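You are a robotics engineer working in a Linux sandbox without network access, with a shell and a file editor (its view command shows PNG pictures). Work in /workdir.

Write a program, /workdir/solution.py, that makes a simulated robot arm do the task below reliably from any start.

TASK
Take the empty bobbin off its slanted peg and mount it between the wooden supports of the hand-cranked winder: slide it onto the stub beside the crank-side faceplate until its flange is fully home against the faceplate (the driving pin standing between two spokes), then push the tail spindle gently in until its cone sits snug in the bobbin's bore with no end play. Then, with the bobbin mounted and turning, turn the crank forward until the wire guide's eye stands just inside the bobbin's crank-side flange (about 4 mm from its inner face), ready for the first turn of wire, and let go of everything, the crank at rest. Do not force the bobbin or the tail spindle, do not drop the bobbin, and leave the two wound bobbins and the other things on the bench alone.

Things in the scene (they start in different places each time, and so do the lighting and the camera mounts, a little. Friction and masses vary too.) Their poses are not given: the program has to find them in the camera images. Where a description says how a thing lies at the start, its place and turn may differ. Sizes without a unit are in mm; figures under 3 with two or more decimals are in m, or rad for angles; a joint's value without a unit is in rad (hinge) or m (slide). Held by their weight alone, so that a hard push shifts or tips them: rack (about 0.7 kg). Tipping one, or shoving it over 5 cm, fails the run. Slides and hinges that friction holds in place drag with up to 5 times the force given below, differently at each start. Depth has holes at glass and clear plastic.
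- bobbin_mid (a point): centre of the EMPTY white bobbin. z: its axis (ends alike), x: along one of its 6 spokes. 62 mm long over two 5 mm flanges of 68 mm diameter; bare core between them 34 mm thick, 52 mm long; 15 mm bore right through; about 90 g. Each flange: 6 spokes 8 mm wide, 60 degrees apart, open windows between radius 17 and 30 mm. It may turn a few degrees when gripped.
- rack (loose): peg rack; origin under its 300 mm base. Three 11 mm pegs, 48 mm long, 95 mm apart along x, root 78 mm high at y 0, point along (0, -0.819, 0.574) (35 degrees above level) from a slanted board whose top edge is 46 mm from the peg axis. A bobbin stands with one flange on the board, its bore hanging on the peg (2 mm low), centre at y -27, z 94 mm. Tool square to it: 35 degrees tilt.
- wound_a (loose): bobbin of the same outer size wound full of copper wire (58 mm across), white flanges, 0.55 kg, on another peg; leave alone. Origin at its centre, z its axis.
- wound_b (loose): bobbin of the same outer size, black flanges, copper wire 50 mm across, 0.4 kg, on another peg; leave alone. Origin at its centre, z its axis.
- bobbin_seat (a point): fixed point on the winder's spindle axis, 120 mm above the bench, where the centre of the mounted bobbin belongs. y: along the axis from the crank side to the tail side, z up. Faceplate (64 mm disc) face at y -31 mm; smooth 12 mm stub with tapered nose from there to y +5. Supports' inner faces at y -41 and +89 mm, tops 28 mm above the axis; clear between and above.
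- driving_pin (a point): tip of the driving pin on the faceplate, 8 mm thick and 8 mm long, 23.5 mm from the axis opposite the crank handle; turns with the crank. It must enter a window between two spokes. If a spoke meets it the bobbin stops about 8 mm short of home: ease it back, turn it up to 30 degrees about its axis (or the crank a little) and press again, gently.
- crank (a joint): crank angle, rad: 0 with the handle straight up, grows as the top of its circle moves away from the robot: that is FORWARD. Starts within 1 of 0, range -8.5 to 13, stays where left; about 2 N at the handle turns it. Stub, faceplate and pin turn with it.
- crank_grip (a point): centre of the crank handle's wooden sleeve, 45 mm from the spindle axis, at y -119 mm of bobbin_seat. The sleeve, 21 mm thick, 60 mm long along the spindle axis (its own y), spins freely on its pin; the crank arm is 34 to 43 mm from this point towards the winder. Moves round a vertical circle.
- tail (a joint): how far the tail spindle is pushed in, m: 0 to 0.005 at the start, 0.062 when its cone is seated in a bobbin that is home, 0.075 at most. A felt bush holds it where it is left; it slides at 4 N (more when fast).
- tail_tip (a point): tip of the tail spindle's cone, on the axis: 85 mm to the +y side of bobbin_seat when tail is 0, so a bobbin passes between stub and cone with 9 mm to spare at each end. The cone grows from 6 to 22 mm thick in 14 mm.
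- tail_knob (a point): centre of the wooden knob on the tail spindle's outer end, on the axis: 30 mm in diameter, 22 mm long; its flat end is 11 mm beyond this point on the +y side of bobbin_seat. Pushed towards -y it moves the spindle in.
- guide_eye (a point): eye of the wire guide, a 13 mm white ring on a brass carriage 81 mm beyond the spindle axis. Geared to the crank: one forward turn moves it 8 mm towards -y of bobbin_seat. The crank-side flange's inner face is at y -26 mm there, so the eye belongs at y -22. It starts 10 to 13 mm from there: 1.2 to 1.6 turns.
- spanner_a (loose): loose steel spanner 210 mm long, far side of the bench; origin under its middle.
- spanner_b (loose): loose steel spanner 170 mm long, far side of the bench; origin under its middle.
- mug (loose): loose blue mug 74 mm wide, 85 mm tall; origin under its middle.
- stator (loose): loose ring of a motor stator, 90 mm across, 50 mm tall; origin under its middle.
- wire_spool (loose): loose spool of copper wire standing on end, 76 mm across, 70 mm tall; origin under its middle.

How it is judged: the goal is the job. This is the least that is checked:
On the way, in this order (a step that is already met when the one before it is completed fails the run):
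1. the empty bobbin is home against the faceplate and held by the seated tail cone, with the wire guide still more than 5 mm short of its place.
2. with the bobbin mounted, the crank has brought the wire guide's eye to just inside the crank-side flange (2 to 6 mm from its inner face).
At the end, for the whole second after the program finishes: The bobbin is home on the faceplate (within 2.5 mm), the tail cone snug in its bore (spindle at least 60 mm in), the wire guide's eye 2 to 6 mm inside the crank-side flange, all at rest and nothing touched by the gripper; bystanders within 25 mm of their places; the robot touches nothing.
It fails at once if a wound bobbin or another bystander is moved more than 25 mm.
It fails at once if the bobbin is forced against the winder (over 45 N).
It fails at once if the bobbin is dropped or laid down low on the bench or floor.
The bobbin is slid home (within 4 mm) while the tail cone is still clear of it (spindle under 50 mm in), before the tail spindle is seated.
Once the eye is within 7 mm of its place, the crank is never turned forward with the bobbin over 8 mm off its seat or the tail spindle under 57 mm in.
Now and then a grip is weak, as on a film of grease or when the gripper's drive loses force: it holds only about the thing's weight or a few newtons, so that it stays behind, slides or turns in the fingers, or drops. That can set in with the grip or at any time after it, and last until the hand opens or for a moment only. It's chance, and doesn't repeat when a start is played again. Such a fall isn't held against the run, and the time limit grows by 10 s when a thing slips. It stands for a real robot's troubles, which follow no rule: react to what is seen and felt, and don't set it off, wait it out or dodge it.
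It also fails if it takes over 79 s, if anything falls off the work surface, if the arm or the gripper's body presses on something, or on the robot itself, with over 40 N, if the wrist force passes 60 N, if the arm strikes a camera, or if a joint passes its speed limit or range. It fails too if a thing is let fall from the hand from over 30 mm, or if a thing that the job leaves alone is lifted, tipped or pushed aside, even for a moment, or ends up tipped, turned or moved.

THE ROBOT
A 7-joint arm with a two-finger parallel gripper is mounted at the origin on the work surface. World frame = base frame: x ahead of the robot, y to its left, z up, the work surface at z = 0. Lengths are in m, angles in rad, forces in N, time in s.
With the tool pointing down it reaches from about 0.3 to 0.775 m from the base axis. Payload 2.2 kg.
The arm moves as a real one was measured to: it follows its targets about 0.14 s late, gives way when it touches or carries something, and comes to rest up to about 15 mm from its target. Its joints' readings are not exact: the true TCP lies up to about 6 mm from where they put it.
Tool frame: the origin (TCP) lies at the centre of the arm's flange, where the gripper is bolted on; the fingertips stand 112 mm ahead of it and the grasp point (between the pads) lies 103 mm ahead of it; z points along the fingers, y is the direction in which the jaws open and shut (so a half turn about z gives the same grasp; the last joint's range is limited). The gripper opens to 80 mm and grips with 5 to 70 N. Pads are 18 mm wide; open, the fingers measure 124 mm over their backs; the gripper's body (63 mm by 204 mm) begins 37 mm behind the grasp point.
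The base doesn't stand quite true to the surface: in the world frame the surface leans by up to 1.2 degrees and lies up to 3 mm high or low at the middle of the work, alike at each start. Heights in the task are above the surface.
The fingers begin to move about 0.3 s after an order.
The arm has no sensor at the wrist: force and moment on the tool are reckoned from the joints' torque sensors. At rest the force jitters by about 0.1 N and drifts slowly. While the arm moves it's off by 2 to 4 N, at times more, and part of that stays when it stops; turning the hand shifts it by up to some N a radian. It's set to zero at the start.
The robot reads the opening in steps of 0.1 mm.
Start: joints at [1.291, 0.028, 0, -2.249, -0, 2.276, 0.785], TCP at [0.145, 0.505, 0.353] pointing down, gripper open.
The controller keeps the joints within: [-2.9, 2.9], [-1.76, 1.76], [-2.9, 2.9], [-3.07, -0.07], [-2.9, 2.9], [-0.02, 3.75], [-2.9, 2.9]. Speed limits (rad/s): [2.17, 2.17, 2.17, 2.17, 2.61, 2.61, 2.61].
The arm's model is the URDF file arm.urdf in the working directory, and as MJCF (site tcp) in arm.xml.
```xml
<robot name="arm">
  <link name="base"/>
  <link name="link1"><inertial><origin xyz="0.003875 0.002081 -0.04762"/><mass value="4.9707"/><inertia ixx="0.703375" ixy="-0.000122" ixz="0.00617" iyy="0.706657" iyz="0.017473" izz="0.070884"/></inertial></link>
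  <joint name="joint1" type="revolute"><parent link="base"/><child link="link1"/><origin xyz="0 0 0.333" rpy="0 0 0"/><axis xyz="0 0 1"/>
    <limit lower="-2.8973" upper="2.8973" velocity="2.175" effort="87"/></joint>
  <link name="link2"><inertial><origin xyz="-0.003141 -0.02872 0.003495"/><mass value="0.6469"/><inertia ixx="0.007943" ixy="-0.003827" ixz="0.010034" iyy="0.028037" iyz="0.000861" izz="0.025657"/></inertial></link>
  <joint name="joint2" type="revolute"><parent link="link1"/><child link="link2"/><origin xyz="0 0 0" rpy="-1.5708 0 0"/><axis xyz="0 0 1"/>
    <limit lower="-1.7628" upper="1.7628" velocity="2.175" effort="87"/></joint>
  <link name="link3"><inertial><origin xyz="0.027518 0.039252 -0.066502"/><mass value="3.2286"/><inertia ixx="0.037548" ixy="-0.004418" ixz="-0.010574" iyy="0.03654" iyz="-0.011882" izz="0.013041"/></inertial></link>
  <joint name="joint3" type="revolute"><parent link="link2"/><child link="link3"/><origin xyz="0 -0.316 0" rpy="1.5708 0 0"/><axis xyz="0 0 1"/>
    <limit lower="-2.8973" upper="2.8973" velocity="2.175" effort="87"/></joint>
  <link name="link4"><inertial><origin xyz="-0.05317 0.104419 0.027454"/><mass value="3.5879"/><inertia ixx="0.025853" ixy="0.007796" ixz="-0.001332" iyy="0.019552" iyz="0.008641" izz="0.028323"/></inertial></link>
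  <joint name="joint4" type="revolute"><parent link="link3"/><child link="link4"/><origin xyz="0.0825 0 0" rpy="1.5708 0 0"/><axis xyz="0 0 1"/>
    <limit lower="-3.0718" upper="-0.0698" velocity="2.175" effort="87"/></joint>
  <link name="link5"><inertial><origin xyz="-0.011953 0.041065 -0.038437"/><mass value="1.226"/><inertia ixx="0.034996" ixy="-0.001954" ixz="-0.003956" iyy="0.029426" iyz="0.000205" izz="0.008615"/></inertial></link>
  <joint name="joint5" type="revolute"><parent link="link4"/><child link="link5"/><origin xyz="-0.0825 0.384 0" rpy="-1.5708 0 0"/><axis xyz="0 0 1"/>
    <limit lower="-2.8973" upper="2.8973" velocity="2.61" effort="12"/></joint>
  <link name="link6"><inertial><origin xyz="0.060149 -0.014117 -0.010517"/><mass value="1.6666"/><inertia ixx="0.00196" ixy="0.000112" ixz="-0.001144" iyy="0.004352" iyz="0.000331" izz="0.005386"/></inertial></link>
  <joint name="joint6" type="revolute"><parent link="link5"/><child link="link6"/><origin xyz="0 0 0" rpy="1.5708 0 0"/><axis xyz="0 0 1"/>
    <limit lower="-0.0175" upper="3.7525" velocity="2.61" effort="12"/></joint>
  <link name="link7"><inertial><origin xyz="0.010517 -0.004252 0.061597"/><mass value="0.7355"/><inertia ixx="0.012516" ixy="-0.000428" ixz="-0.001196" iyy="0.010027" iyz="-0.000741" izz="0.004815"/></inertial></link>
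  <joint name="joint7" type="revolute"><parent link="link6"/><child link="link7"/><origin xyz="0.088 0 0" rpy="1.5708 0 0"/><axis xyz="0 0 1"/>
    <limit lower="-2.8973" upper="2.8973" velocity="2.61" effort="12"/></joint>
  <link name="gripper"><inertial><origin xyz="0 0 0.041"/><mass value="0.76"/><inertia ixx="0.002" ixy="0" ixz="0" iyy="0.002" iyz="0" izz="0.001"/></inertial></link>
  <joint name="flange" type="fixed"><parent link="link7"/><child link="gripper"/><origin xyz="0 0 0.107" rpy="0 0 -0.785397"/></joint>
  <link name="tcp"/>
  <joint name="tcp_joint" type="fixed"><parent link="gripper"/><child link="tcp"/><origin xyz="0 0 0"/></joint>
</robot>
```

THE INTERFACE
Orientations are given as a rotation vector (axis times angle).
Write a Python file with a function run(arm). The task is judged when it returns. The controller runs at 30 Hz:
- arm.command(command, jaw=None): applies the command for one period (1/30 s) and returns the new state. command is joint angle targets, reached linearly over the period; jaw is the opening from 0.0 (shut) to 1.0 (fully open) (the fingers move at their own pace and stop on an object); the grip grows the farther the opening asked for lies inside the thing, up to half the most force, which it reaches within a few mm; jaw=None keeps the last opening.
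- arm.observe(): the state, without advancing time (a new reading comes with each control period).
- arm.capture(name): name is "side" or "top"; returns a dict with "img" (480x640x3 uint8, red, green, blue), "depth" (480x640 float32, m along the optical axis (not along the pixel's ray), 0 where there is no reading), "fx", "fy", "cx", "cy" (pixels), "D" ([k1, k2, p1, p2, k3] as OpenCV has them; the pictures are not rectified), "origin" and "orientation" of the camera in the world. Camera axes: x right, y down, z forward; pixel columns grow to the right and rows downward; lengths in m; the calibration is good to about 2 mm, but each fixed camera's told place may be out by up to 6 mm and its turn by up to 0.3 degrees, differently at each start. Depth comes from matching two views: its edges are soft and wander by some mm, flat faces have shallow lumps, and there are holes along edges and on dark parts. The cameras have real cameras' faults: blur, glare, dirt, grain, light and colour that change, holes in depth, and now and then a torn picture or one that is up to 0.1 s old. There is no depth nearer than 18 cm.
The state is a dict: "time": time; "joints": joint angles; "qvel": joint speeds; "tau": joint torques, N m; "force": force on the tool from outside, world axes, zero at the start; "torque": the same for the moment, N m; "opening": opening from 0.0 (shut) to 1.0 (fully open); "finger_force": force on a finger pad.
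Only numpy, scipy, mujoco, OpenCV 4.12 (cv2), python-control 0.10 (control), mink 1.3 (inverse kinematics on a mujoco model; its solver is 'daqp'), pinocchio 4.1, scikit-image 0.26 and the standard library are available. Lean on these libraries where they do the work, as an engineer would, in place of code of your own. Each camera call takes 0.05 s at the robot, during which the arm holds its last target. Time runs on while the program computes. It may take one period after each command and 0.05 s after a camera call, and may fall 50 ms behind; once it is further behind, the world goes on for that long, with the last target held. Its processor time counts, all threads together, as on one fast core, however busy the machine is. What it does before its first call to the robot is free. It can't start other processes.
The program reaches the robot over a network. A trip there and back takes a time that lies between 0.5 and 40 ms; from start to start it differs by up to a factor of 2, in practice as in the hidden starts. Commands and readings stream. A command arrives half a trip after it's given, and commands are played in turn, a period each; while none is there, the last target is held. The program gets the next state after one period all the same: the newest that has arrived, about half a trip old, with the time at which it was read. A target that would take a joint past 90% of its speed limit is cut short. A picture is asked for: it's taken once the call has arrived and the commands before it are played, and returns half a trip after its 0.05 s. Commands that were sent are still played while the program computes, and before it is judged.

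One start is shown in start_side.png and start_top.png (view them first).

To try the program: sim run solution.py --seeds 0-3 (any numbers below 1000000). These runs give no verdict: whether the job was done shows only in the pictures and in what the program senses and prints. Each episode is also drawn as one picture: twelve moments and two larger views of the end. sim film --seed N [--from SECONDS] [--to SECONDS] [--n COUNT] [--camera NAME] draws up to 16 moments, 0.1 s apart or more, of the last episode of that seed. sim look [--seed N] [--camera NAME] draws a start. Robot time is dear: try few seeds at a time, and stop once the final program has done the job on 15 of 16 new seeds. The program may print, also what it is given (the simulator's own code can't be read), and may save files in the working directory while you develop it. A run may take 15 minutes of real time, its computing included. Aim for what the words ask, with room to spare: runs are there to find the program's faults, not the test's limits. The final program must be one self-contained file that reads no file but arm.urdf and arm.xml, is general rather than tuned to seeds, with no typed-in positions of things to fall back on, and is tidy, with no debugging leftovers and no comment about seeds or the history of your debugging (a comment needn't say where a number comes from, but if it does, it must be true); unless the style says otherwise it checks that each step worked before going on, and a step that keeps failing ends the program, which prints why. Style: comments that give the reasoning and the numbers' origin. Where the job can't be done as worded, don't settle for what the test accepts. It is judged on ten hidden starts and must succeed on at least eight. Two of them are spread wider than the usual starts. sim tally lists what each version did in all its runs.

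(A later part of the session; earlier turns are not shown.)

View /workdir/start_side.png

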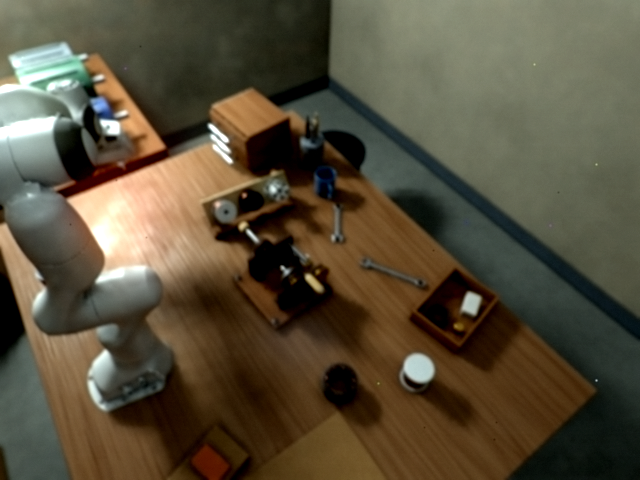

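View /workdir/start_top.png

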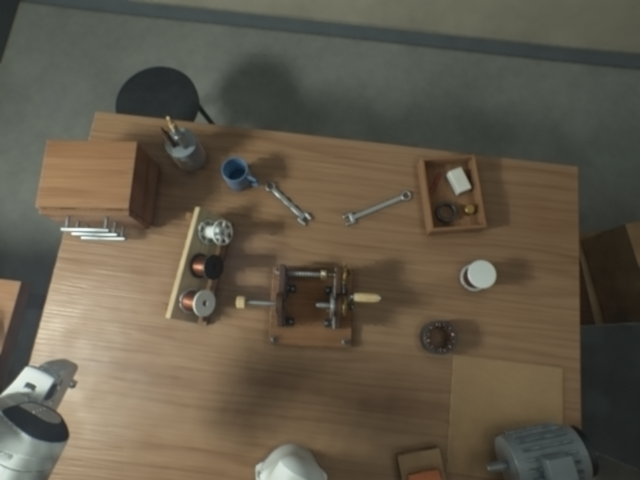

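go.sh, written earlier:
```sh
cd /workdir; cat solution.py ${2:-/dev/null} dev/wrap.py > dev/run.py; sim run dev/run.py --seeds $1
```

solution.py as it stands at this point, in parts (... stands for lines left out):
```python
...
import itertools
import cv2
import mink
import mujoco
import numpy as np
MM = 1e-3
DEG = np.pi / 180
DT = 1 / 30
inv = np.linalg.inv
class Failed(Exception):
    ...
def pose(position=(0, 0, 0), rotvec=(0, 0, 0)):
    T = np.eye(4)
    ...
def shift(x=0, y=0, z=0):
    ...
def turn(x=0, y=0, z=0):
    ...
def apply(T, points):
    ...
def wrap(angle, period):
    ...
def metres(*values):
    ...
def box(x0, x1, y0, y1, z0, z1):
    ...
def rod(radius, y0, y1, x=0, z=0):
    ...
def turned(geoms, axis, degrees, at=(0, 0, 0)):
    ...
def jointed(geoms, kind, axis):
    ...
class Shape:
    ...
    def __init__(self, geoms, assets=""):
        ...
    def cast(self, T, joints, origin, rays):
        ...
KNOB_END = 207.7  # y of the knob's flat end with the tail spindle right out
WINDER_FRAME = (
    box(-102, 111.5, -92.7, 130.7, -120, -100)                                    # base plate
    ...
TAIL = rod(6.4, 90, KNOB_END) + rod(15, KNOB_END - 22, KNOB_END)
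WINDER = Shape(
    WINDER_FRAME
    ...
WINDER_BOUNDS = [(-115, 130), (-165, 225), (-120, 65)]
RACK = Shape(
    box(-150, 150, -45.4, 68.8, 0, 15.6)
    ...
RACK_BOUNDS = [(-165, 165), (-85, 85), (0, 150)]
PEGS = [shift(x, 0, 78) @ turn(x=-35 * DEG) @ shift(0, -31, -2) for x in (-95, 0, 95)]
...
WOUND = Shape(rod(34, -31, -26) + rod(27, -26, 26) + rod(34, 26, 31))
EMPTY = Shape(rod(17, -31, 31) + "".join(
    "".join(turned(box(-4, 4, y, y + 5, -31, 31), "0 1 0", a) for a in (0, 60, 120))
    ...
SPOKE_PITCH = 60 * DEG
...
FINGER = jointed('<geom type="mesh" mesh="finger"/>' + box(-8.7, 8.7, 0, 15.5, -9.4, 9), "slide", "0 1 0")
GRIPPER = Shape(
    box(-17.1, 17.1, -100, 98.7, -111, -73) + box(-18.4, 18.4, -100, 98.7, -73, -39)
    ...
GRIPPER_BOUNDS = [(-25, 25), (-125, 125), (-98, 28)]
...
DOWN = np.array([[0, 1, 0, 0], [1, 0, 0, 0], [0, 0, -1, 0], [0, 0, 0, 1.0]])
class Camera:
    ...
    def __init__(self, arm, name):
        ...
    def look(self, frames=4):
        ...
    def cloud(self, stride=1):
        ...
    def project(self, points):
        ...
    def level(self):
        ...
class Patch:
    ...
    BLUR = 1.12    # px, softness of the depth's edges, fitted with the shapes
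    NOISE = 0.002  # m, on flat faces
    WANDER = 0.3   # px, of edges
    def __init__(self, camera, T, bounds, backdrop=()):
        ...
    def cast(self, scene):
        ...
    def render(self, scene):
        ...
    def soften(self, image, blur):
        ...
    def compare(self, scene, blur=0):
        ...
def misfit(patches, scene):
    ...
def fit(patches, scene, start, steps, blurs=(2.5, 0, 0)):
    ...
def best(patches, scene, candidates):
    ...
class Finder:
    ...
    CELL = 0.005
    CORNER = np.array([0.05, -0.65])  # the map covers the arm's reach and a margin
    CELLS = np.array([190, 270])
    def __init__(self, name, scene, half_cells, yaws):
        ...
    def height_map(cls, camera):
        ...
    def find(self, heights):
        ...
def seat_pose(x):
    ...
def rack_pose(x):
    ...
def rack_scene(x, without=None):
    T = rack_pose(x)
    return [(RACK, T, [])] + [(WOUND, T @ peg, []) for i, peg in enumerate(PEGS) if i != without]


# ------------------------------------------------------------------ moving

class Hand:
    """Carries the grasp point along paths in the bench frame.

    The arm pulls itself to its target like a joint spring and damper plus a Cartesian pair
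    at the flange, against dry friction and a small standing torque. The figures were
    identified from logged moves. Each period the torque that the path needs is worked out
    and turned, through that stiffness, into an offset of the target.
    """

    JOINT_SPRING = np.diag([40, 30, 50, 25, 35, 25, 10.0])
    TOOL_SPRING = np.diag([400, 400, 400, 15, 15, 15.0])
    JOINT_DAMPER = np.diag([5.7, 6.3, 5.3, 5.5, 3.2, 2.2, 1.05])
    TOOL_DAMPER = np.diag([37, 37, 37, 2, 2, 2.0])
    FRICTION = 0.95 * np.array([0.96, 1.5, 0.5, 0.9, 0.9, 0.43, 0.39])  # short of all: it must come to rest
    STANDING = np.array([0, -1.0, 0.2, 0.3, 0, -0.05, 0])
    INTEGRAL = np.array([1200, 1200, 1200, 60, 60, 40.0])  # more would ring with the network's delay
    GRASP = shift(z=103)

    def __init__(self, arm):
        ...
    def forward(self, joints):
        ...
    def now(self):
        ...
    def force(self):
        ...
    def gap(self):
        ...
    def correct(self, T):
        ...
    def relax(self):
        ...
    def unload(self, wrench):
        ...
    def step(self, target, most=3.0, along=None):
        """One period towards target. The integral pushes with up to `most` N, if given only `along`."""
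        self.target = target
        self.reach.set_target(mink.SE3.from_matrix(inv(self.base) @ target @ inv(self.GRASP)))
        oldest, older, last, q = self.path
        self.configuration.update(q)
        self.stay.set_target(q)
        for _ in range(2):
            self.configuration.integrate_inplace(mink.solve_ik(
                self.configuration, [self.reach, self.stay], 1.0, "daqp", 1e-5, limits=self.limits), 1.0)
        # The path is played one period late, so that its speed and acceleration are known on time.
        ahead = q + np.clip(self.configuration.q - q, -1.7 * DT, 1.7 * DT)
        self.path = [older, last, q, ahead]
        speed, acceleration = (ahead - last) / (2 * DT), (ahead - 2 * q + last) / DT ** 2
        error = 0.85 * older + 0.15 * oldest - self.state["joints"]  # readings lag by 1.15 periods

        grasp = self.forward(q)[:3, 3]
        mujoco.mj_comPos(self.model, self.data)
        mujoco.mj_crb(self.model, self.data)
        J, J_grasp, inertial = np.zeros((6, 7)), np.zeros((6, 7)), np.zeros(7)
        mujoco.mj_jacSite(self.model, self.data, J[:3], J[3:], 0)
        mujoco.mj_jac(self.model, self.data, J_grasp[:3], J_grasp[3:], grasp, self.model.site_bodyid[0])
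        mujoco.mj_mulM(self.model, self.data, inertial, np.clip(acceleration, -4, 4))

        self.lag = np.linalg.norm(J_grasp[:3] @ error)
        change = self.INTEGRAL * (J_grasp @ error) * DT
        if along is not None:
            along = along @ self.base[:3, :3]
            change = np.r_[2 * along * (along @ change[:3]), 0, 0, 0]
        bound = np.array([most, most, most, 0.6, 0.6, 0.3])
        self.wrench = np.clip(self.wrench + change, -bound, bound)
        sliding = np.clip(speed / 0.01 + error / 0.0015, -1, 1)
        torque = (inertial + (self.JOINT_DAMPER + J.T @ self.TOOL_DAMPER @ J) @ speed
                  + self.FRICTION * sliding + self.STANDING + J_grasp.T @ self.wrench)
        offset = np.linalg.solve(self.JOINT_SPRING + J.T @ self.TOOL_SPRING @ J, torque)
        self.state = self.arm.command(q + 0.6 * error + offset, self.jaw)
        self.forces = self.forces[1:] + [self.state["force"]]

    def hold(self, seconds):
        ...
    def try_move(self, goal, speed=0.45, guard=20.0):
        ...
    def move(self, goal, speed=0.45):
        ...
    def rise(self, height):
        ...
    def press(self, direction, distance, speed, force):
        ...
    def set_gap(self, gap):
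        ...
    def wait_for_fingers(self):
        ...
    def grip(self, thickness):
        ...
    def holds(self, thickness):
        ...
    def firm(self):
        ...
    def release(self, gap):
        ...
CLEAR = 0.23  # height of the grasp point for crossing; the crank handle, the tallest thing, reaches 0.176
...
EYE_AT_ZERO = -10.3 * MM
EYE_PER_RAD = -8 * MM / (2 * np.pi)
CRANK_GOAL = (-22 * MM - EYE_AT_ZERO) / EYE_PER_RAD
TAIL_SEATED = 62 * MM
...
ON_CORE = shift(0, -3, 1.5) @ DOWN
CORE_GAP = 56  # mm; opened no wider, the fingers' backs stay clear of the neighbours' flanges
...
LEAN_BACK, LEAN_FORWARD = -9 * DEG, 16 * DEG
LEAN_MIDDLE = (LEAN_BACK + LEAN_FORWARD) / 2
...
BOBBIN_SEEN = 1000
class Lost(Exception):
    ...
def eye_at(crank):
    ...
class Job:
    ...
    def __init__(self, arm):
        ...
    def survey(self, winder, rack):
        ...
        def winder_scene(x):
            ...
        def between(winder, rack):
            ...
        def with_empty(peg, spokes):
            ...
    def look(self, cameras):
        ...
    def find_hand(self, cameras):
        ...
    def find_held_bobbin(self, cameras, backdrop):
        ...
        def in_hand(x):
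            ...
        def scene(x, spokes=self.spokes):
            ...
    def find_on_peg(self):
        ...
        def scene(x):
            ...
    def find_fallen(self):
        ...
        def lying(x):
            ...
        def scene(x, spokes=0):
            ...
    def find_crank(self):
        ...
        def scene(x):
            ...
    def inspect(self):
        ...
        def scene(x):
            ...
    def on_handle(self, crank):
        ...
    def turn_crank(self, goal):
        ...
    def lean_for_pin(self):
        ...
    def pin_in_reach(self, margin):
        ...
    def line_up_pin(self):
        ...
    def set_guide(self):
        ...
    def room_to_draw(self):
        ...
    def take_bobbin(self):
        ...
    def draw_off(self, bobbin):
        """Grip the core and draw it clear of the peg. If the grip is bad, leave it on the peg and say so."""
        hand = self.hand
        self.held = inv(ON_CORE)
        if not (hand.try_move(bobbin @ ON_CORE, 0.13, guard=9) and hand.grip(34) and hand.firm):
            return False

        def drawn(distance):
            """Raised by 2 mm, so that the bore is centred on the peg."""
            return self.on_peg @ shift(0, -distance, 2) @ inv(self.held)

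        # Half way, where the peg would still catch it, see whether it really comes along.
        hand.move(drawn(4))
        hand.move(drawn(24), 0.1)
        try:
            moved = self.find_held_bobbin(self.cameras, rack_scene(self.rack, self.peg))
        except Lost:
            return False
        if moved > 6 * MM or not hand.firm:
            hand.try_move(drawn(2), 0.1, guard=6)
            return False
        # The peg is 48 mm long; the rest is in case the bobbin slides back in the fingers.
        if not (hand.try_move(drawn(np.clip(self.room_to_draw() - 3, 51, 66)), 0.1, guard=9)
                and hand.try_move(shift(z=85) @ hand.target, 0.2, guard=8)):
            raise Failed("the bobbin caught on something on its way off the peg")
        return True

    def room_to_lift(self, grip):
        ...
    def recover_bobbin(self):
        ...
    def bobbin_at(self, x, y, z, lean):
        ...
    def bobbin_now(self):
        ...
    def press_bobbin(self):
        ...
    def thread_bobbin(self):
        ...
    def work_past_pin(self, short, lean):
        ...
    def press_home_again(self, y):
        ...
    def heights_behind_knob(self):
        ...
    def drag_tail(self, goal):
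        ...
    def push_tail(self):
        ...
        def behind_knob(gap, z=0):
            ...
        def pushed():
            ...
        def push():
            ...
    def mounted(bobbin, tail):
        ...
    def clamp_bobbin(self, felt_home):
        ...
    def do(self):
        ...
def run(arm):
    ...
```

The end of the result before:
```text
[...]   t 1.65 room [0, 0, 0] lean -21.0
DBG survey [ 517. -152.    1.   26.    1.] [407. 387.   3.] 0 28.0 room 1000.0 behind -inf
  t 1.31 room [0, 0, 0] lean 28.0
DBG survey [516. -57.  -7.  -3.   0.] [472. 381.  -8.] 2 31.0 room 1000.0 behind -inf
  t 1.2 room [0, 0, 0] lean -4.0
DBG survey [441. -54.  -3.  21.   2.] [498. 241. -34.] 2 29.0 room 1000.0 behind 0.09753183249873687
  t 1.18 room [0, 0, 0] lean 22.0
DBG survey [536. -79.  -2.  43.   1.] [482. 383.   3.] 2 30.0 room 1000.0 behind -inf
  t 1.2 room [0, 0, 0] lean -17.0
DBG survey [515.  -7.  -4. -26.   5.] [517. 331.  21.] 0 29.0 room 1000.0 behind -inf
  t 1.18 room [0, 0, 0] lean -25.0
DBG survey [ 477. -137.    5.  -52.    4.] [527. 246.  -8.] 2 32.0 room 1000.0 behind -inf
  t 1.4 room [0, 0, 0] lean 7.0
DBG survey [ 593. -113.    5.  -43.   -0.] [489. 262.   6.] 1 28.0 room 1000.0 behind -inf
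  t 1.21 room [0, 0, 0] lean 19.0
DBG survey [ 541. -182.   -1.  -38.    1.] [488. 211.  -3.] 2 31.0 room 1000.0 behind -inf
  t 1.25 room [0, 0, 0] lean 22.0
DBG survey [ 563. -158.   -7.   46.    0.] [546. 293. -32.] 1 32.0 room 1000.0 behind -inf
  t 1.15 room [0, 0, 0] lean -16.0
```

```bash
cd /workdir; python - <<'E'
exec(open('dev/ed.py').read())
rep('''        ahead = q + np.clip(self.configuration.q - q, -1.7 * DT, 1.7 * DT)
''','''        stride = self.configuration.q - q
        ahead = q + stride / max(1, np.max(abs(stride) / (self.TOP_SPEED * DT)))
''')
rep('''    GRASP = shift(z=103)
''','''    TOP_SPEED = 0.72 * np.array([2.17, 2.17, 2.17, 2.17, 2.61, 2.61, 2.61])
    GRASP = shift(z=103)
''')
rep('''        if not (hand.try_move(bobbin @ ON_CORE, 0.13, guard=9) and hand.grip(34) and hand.firm):
            return False
''','''        if not hand.try_move(bobbin @ ON_CORE, 0.13, guard=9):
            return False
        hand.hold(0.1)
        if np.linalg.norm((hand.now - hand.target)[:3, 3]) > 5 * MM:
            raise Failed("the hand cannot reach the bobbin")
        if not (hand.grip(34) and hand.firm):
            return False
''')
save()
E
cat > dev/f_pin.py <<'E'

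_l=Job.lean_for_pin
def _bad(self):
    s=self.spokes;self.spokes=s+30*DEG;r=_l(self);self.spokes=s;return r
Job.lean_for_pin=_bad
E
cat > dev/f_mix.py <<'E'

_f=Job.find_held_bobbin;_n=[0]
def _bad(self,cams,b):
    r=_f(self,cams,b)
    if len(cams)==1:
        _n[0]+=1
        if _n[0]==1:self.hand.correct(shift(7,0,2))
    return r
Job.find_held_bobbin=_bad
Job.heights_behind_knob=lambda self:.2 if self.tail<.01 else 0
_s=Hand.step;_k=[0]
def _st(self,T,most=3.,along=None):
    if most==8.:
        _k[0]+=1
        if _k[0]==110:self.jaw=.6
    _s(self,T,most,along)
Hand.step=_st
E
cat > dev/f_drop.py <<'E'

_s=Hand.step;_k=[0,None];_t=Job.thread_bobbin
def _th(self):
    if _k[1] is None:_k[1]=True
    return _t(self)
Job.thread_bobbin=_th
def _st(self,*a,**k):
    if _k[1]:
        _k[0]+=1
        if _k[0]==DROP:self.jaw=.6
    _s(self,*a,**k)
Hand.step=_st
DROP=8
E
bash dev/go.sh 2 dev/f_pin.py; bash dev/go.sh 8 dev/f_mix.py;  bash dev/go.sh 4 dev/f_drop.py
```

```text
seed 2: ran (48.46 s, 2.5 s of it while the program computed)
  peaks (forces smoothed over 0.04 s; joint_speed as a share of its limit): {'wrist_N': 19.51, 'joint_speed': 0.56}
  printed:
    DBG survey [ 513. -131.   -7.   42.    2.] [536. 257. -30.] 0 33.0 room 1000.0 behind -inf
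    DBG hand 4.075 [2.3 6.  0.2]
    DBG crank 4.075 42.1512694060303
    DBG on peg [-0.25676017 32.85374571] 3640.523572131803
    DBG held 7.6833 [ 1.  -1.3  0.5] [1.3 0.5 0.2] 33.0 34.95709928800352
    DBG held 12.025 [1.1 1.6 3.6] [-0.6  3.5  2.6] 33.0 34.95669346419163
    DBG pressed 16.5583 [-0.6  7.2 -0.2]
    A spoke met the pin; turning the bobbin.
    DBG pressed 19.0583 [-0.3 -0.6 -0.1]
    DBG crank 23.0583 42.19741454909445
    DBG inspect 23.0583 [  0.5   3.2 -12.4] 3497.8125962090708
    DBG tail 27.5 0.04856891222058457 13.116848343359129
    DBG tail 28.7 0.06187688524308868 20.391266883411763
    DBG crank 31.3333 42.54725591464196
    DBG inspect 31.3333 [  0.2  61.7 -12.7] 3488.67198269198
    DBG hand 33.8 [ 2.   0.8 -0.8]
    DBG turned 42.5583 [526.5        526.06933352] 20.114285714285714
    DBG crank 46.8167 526.3215101158117
    DBG inspect 46.8167 [  0.3  61.4 -23.4] 3528.033736320329
    The bobbin is mounted and the wire guide stands at its start.
    log 315669 end 47.15
seed 2 drawn, picture: /workdir/pics/film_32_2.png
1 run
seed 8: ran (64.48 s, 2.86 s of it while the program computed)
  peaks (forces smoothed over 0.04 s; joint_speed as a share of its limit): {'wrist_N': 18.88, 'joint_speed': 0.49}
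  printed:
    DBG survey [ 477. -137.    5.  -52.    4.] [527. 246.  -8.] 2 32.0 room 1000.0 behind 0.2
    DBG hand 4.1083 [-3.2 -2.8 -2.9]
    DBG crank 4.1083 -52.04373430254888
    DBG on peg [-0.86059873 31.91783876] 3461.018169387193
    DBG held 7.55 [0.7 0.6 0.5] [1.4 2.2 0.8] 29.0 34.940964836860076
    DBG held 11.4833 [1.5 0.8 5. ] [-0.3  2.5  1.5] 29.0 34.94167139288038
    DBG pressed 14.4833 [-0.9 37.2 -0.1]
    The bobbin missed the stub; looking again.
    DBG held 16.4917 [-7.1 -0.2 -0.1] [-0.2  1.4  0.3] 29.0 34.94247594382614
    DBG pressed 21.125 [-0.3  2.   0. ]
    DBG crank 25.0583 -52.46959759223359
    DBG inspect 25.0583 [  0.6   5.8 -10.8] 3381.5586262291654
    DBG tail 33.5417 0.04833611335527663 10.719947805815307
    DBG tail 34.6083 0.06065490501053347 18.47875781424796
    DBG crank 37.1833 -52.73400624174313
    DBG inspect 37.1833 [  1.3  62.  -11.4] 3383.3012348716475
    DBG hand 39.6583 [ 1.1  0.2 -0.6]
    The crank handle slipped.
    DBG turned 45.4833 [526.5        238.08077288] 43.94534161490683
    DBG crank 49.225 237.23833800710585
    DBG inspect 49.225 [  0.7  62.5 -17.9] 3569.9133275175373
    DBG hand 51.6583 [ 0.2 -0.  -0.9]
    DBG turned 58.5167 [526.5       525.3268114] 20.22360248447205
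    DBG crank 62.7167 528.0111179823463
    DBG inspect 62.7167 [  1.7  62.6 -24. ] 3488.5123957317264
    The bobbin is mounted and the wire guide stands at its start.
    log 336277 end 63.1
seed 8 drawn, picture: /workdir/pics/film_33_8.png
1 run
seed 4: ran (18.25 s, 1.94 s of it while the program computed)
  peaks (forces smoothed over 0.04 s; joint_speed as a share of its limit): {'wrist_N': 2.48, 'joint_speed': 0.67}
  printed:
    DBG survey [516. -57.  -7.  -3.   0.] [472. 381.  -8.] 2 31.0 room 1000.0 behind -inf
    DBG hand 4.4333 [-6.6  2.  -5.2]
    DBG crank 4.4333 -2.7960146450712697
    DBG on peg [ 0.92206463 31.63096563] 3130.8492076163798
    DBG held 7.95 [-0.   1.2 -0.1] [-0.   2.  -0.8] 31.0 34.9008533754386
    The bobbin slipped out of the hand; looking for it.
    DBG on peg [-12.52898215   0.45385078] -1705.8218370586192
    DBG fallen 15.7333 [-35. 354. -82.] [ 25. 112.] 10.0 2444.931933822093
    DBG fallen 16.7417 [-34. 354. -83.] [ 18. 102.] 5.0 2243.4975231384433
    Stopped: the fallen bobbin stands on end or lies out of reach
    log 305311 end 16.9417
seed 4 drawn, picture: /workdir/pics/film_34_4.png
1 run
```

View /workdir/pics/film_34_4.png

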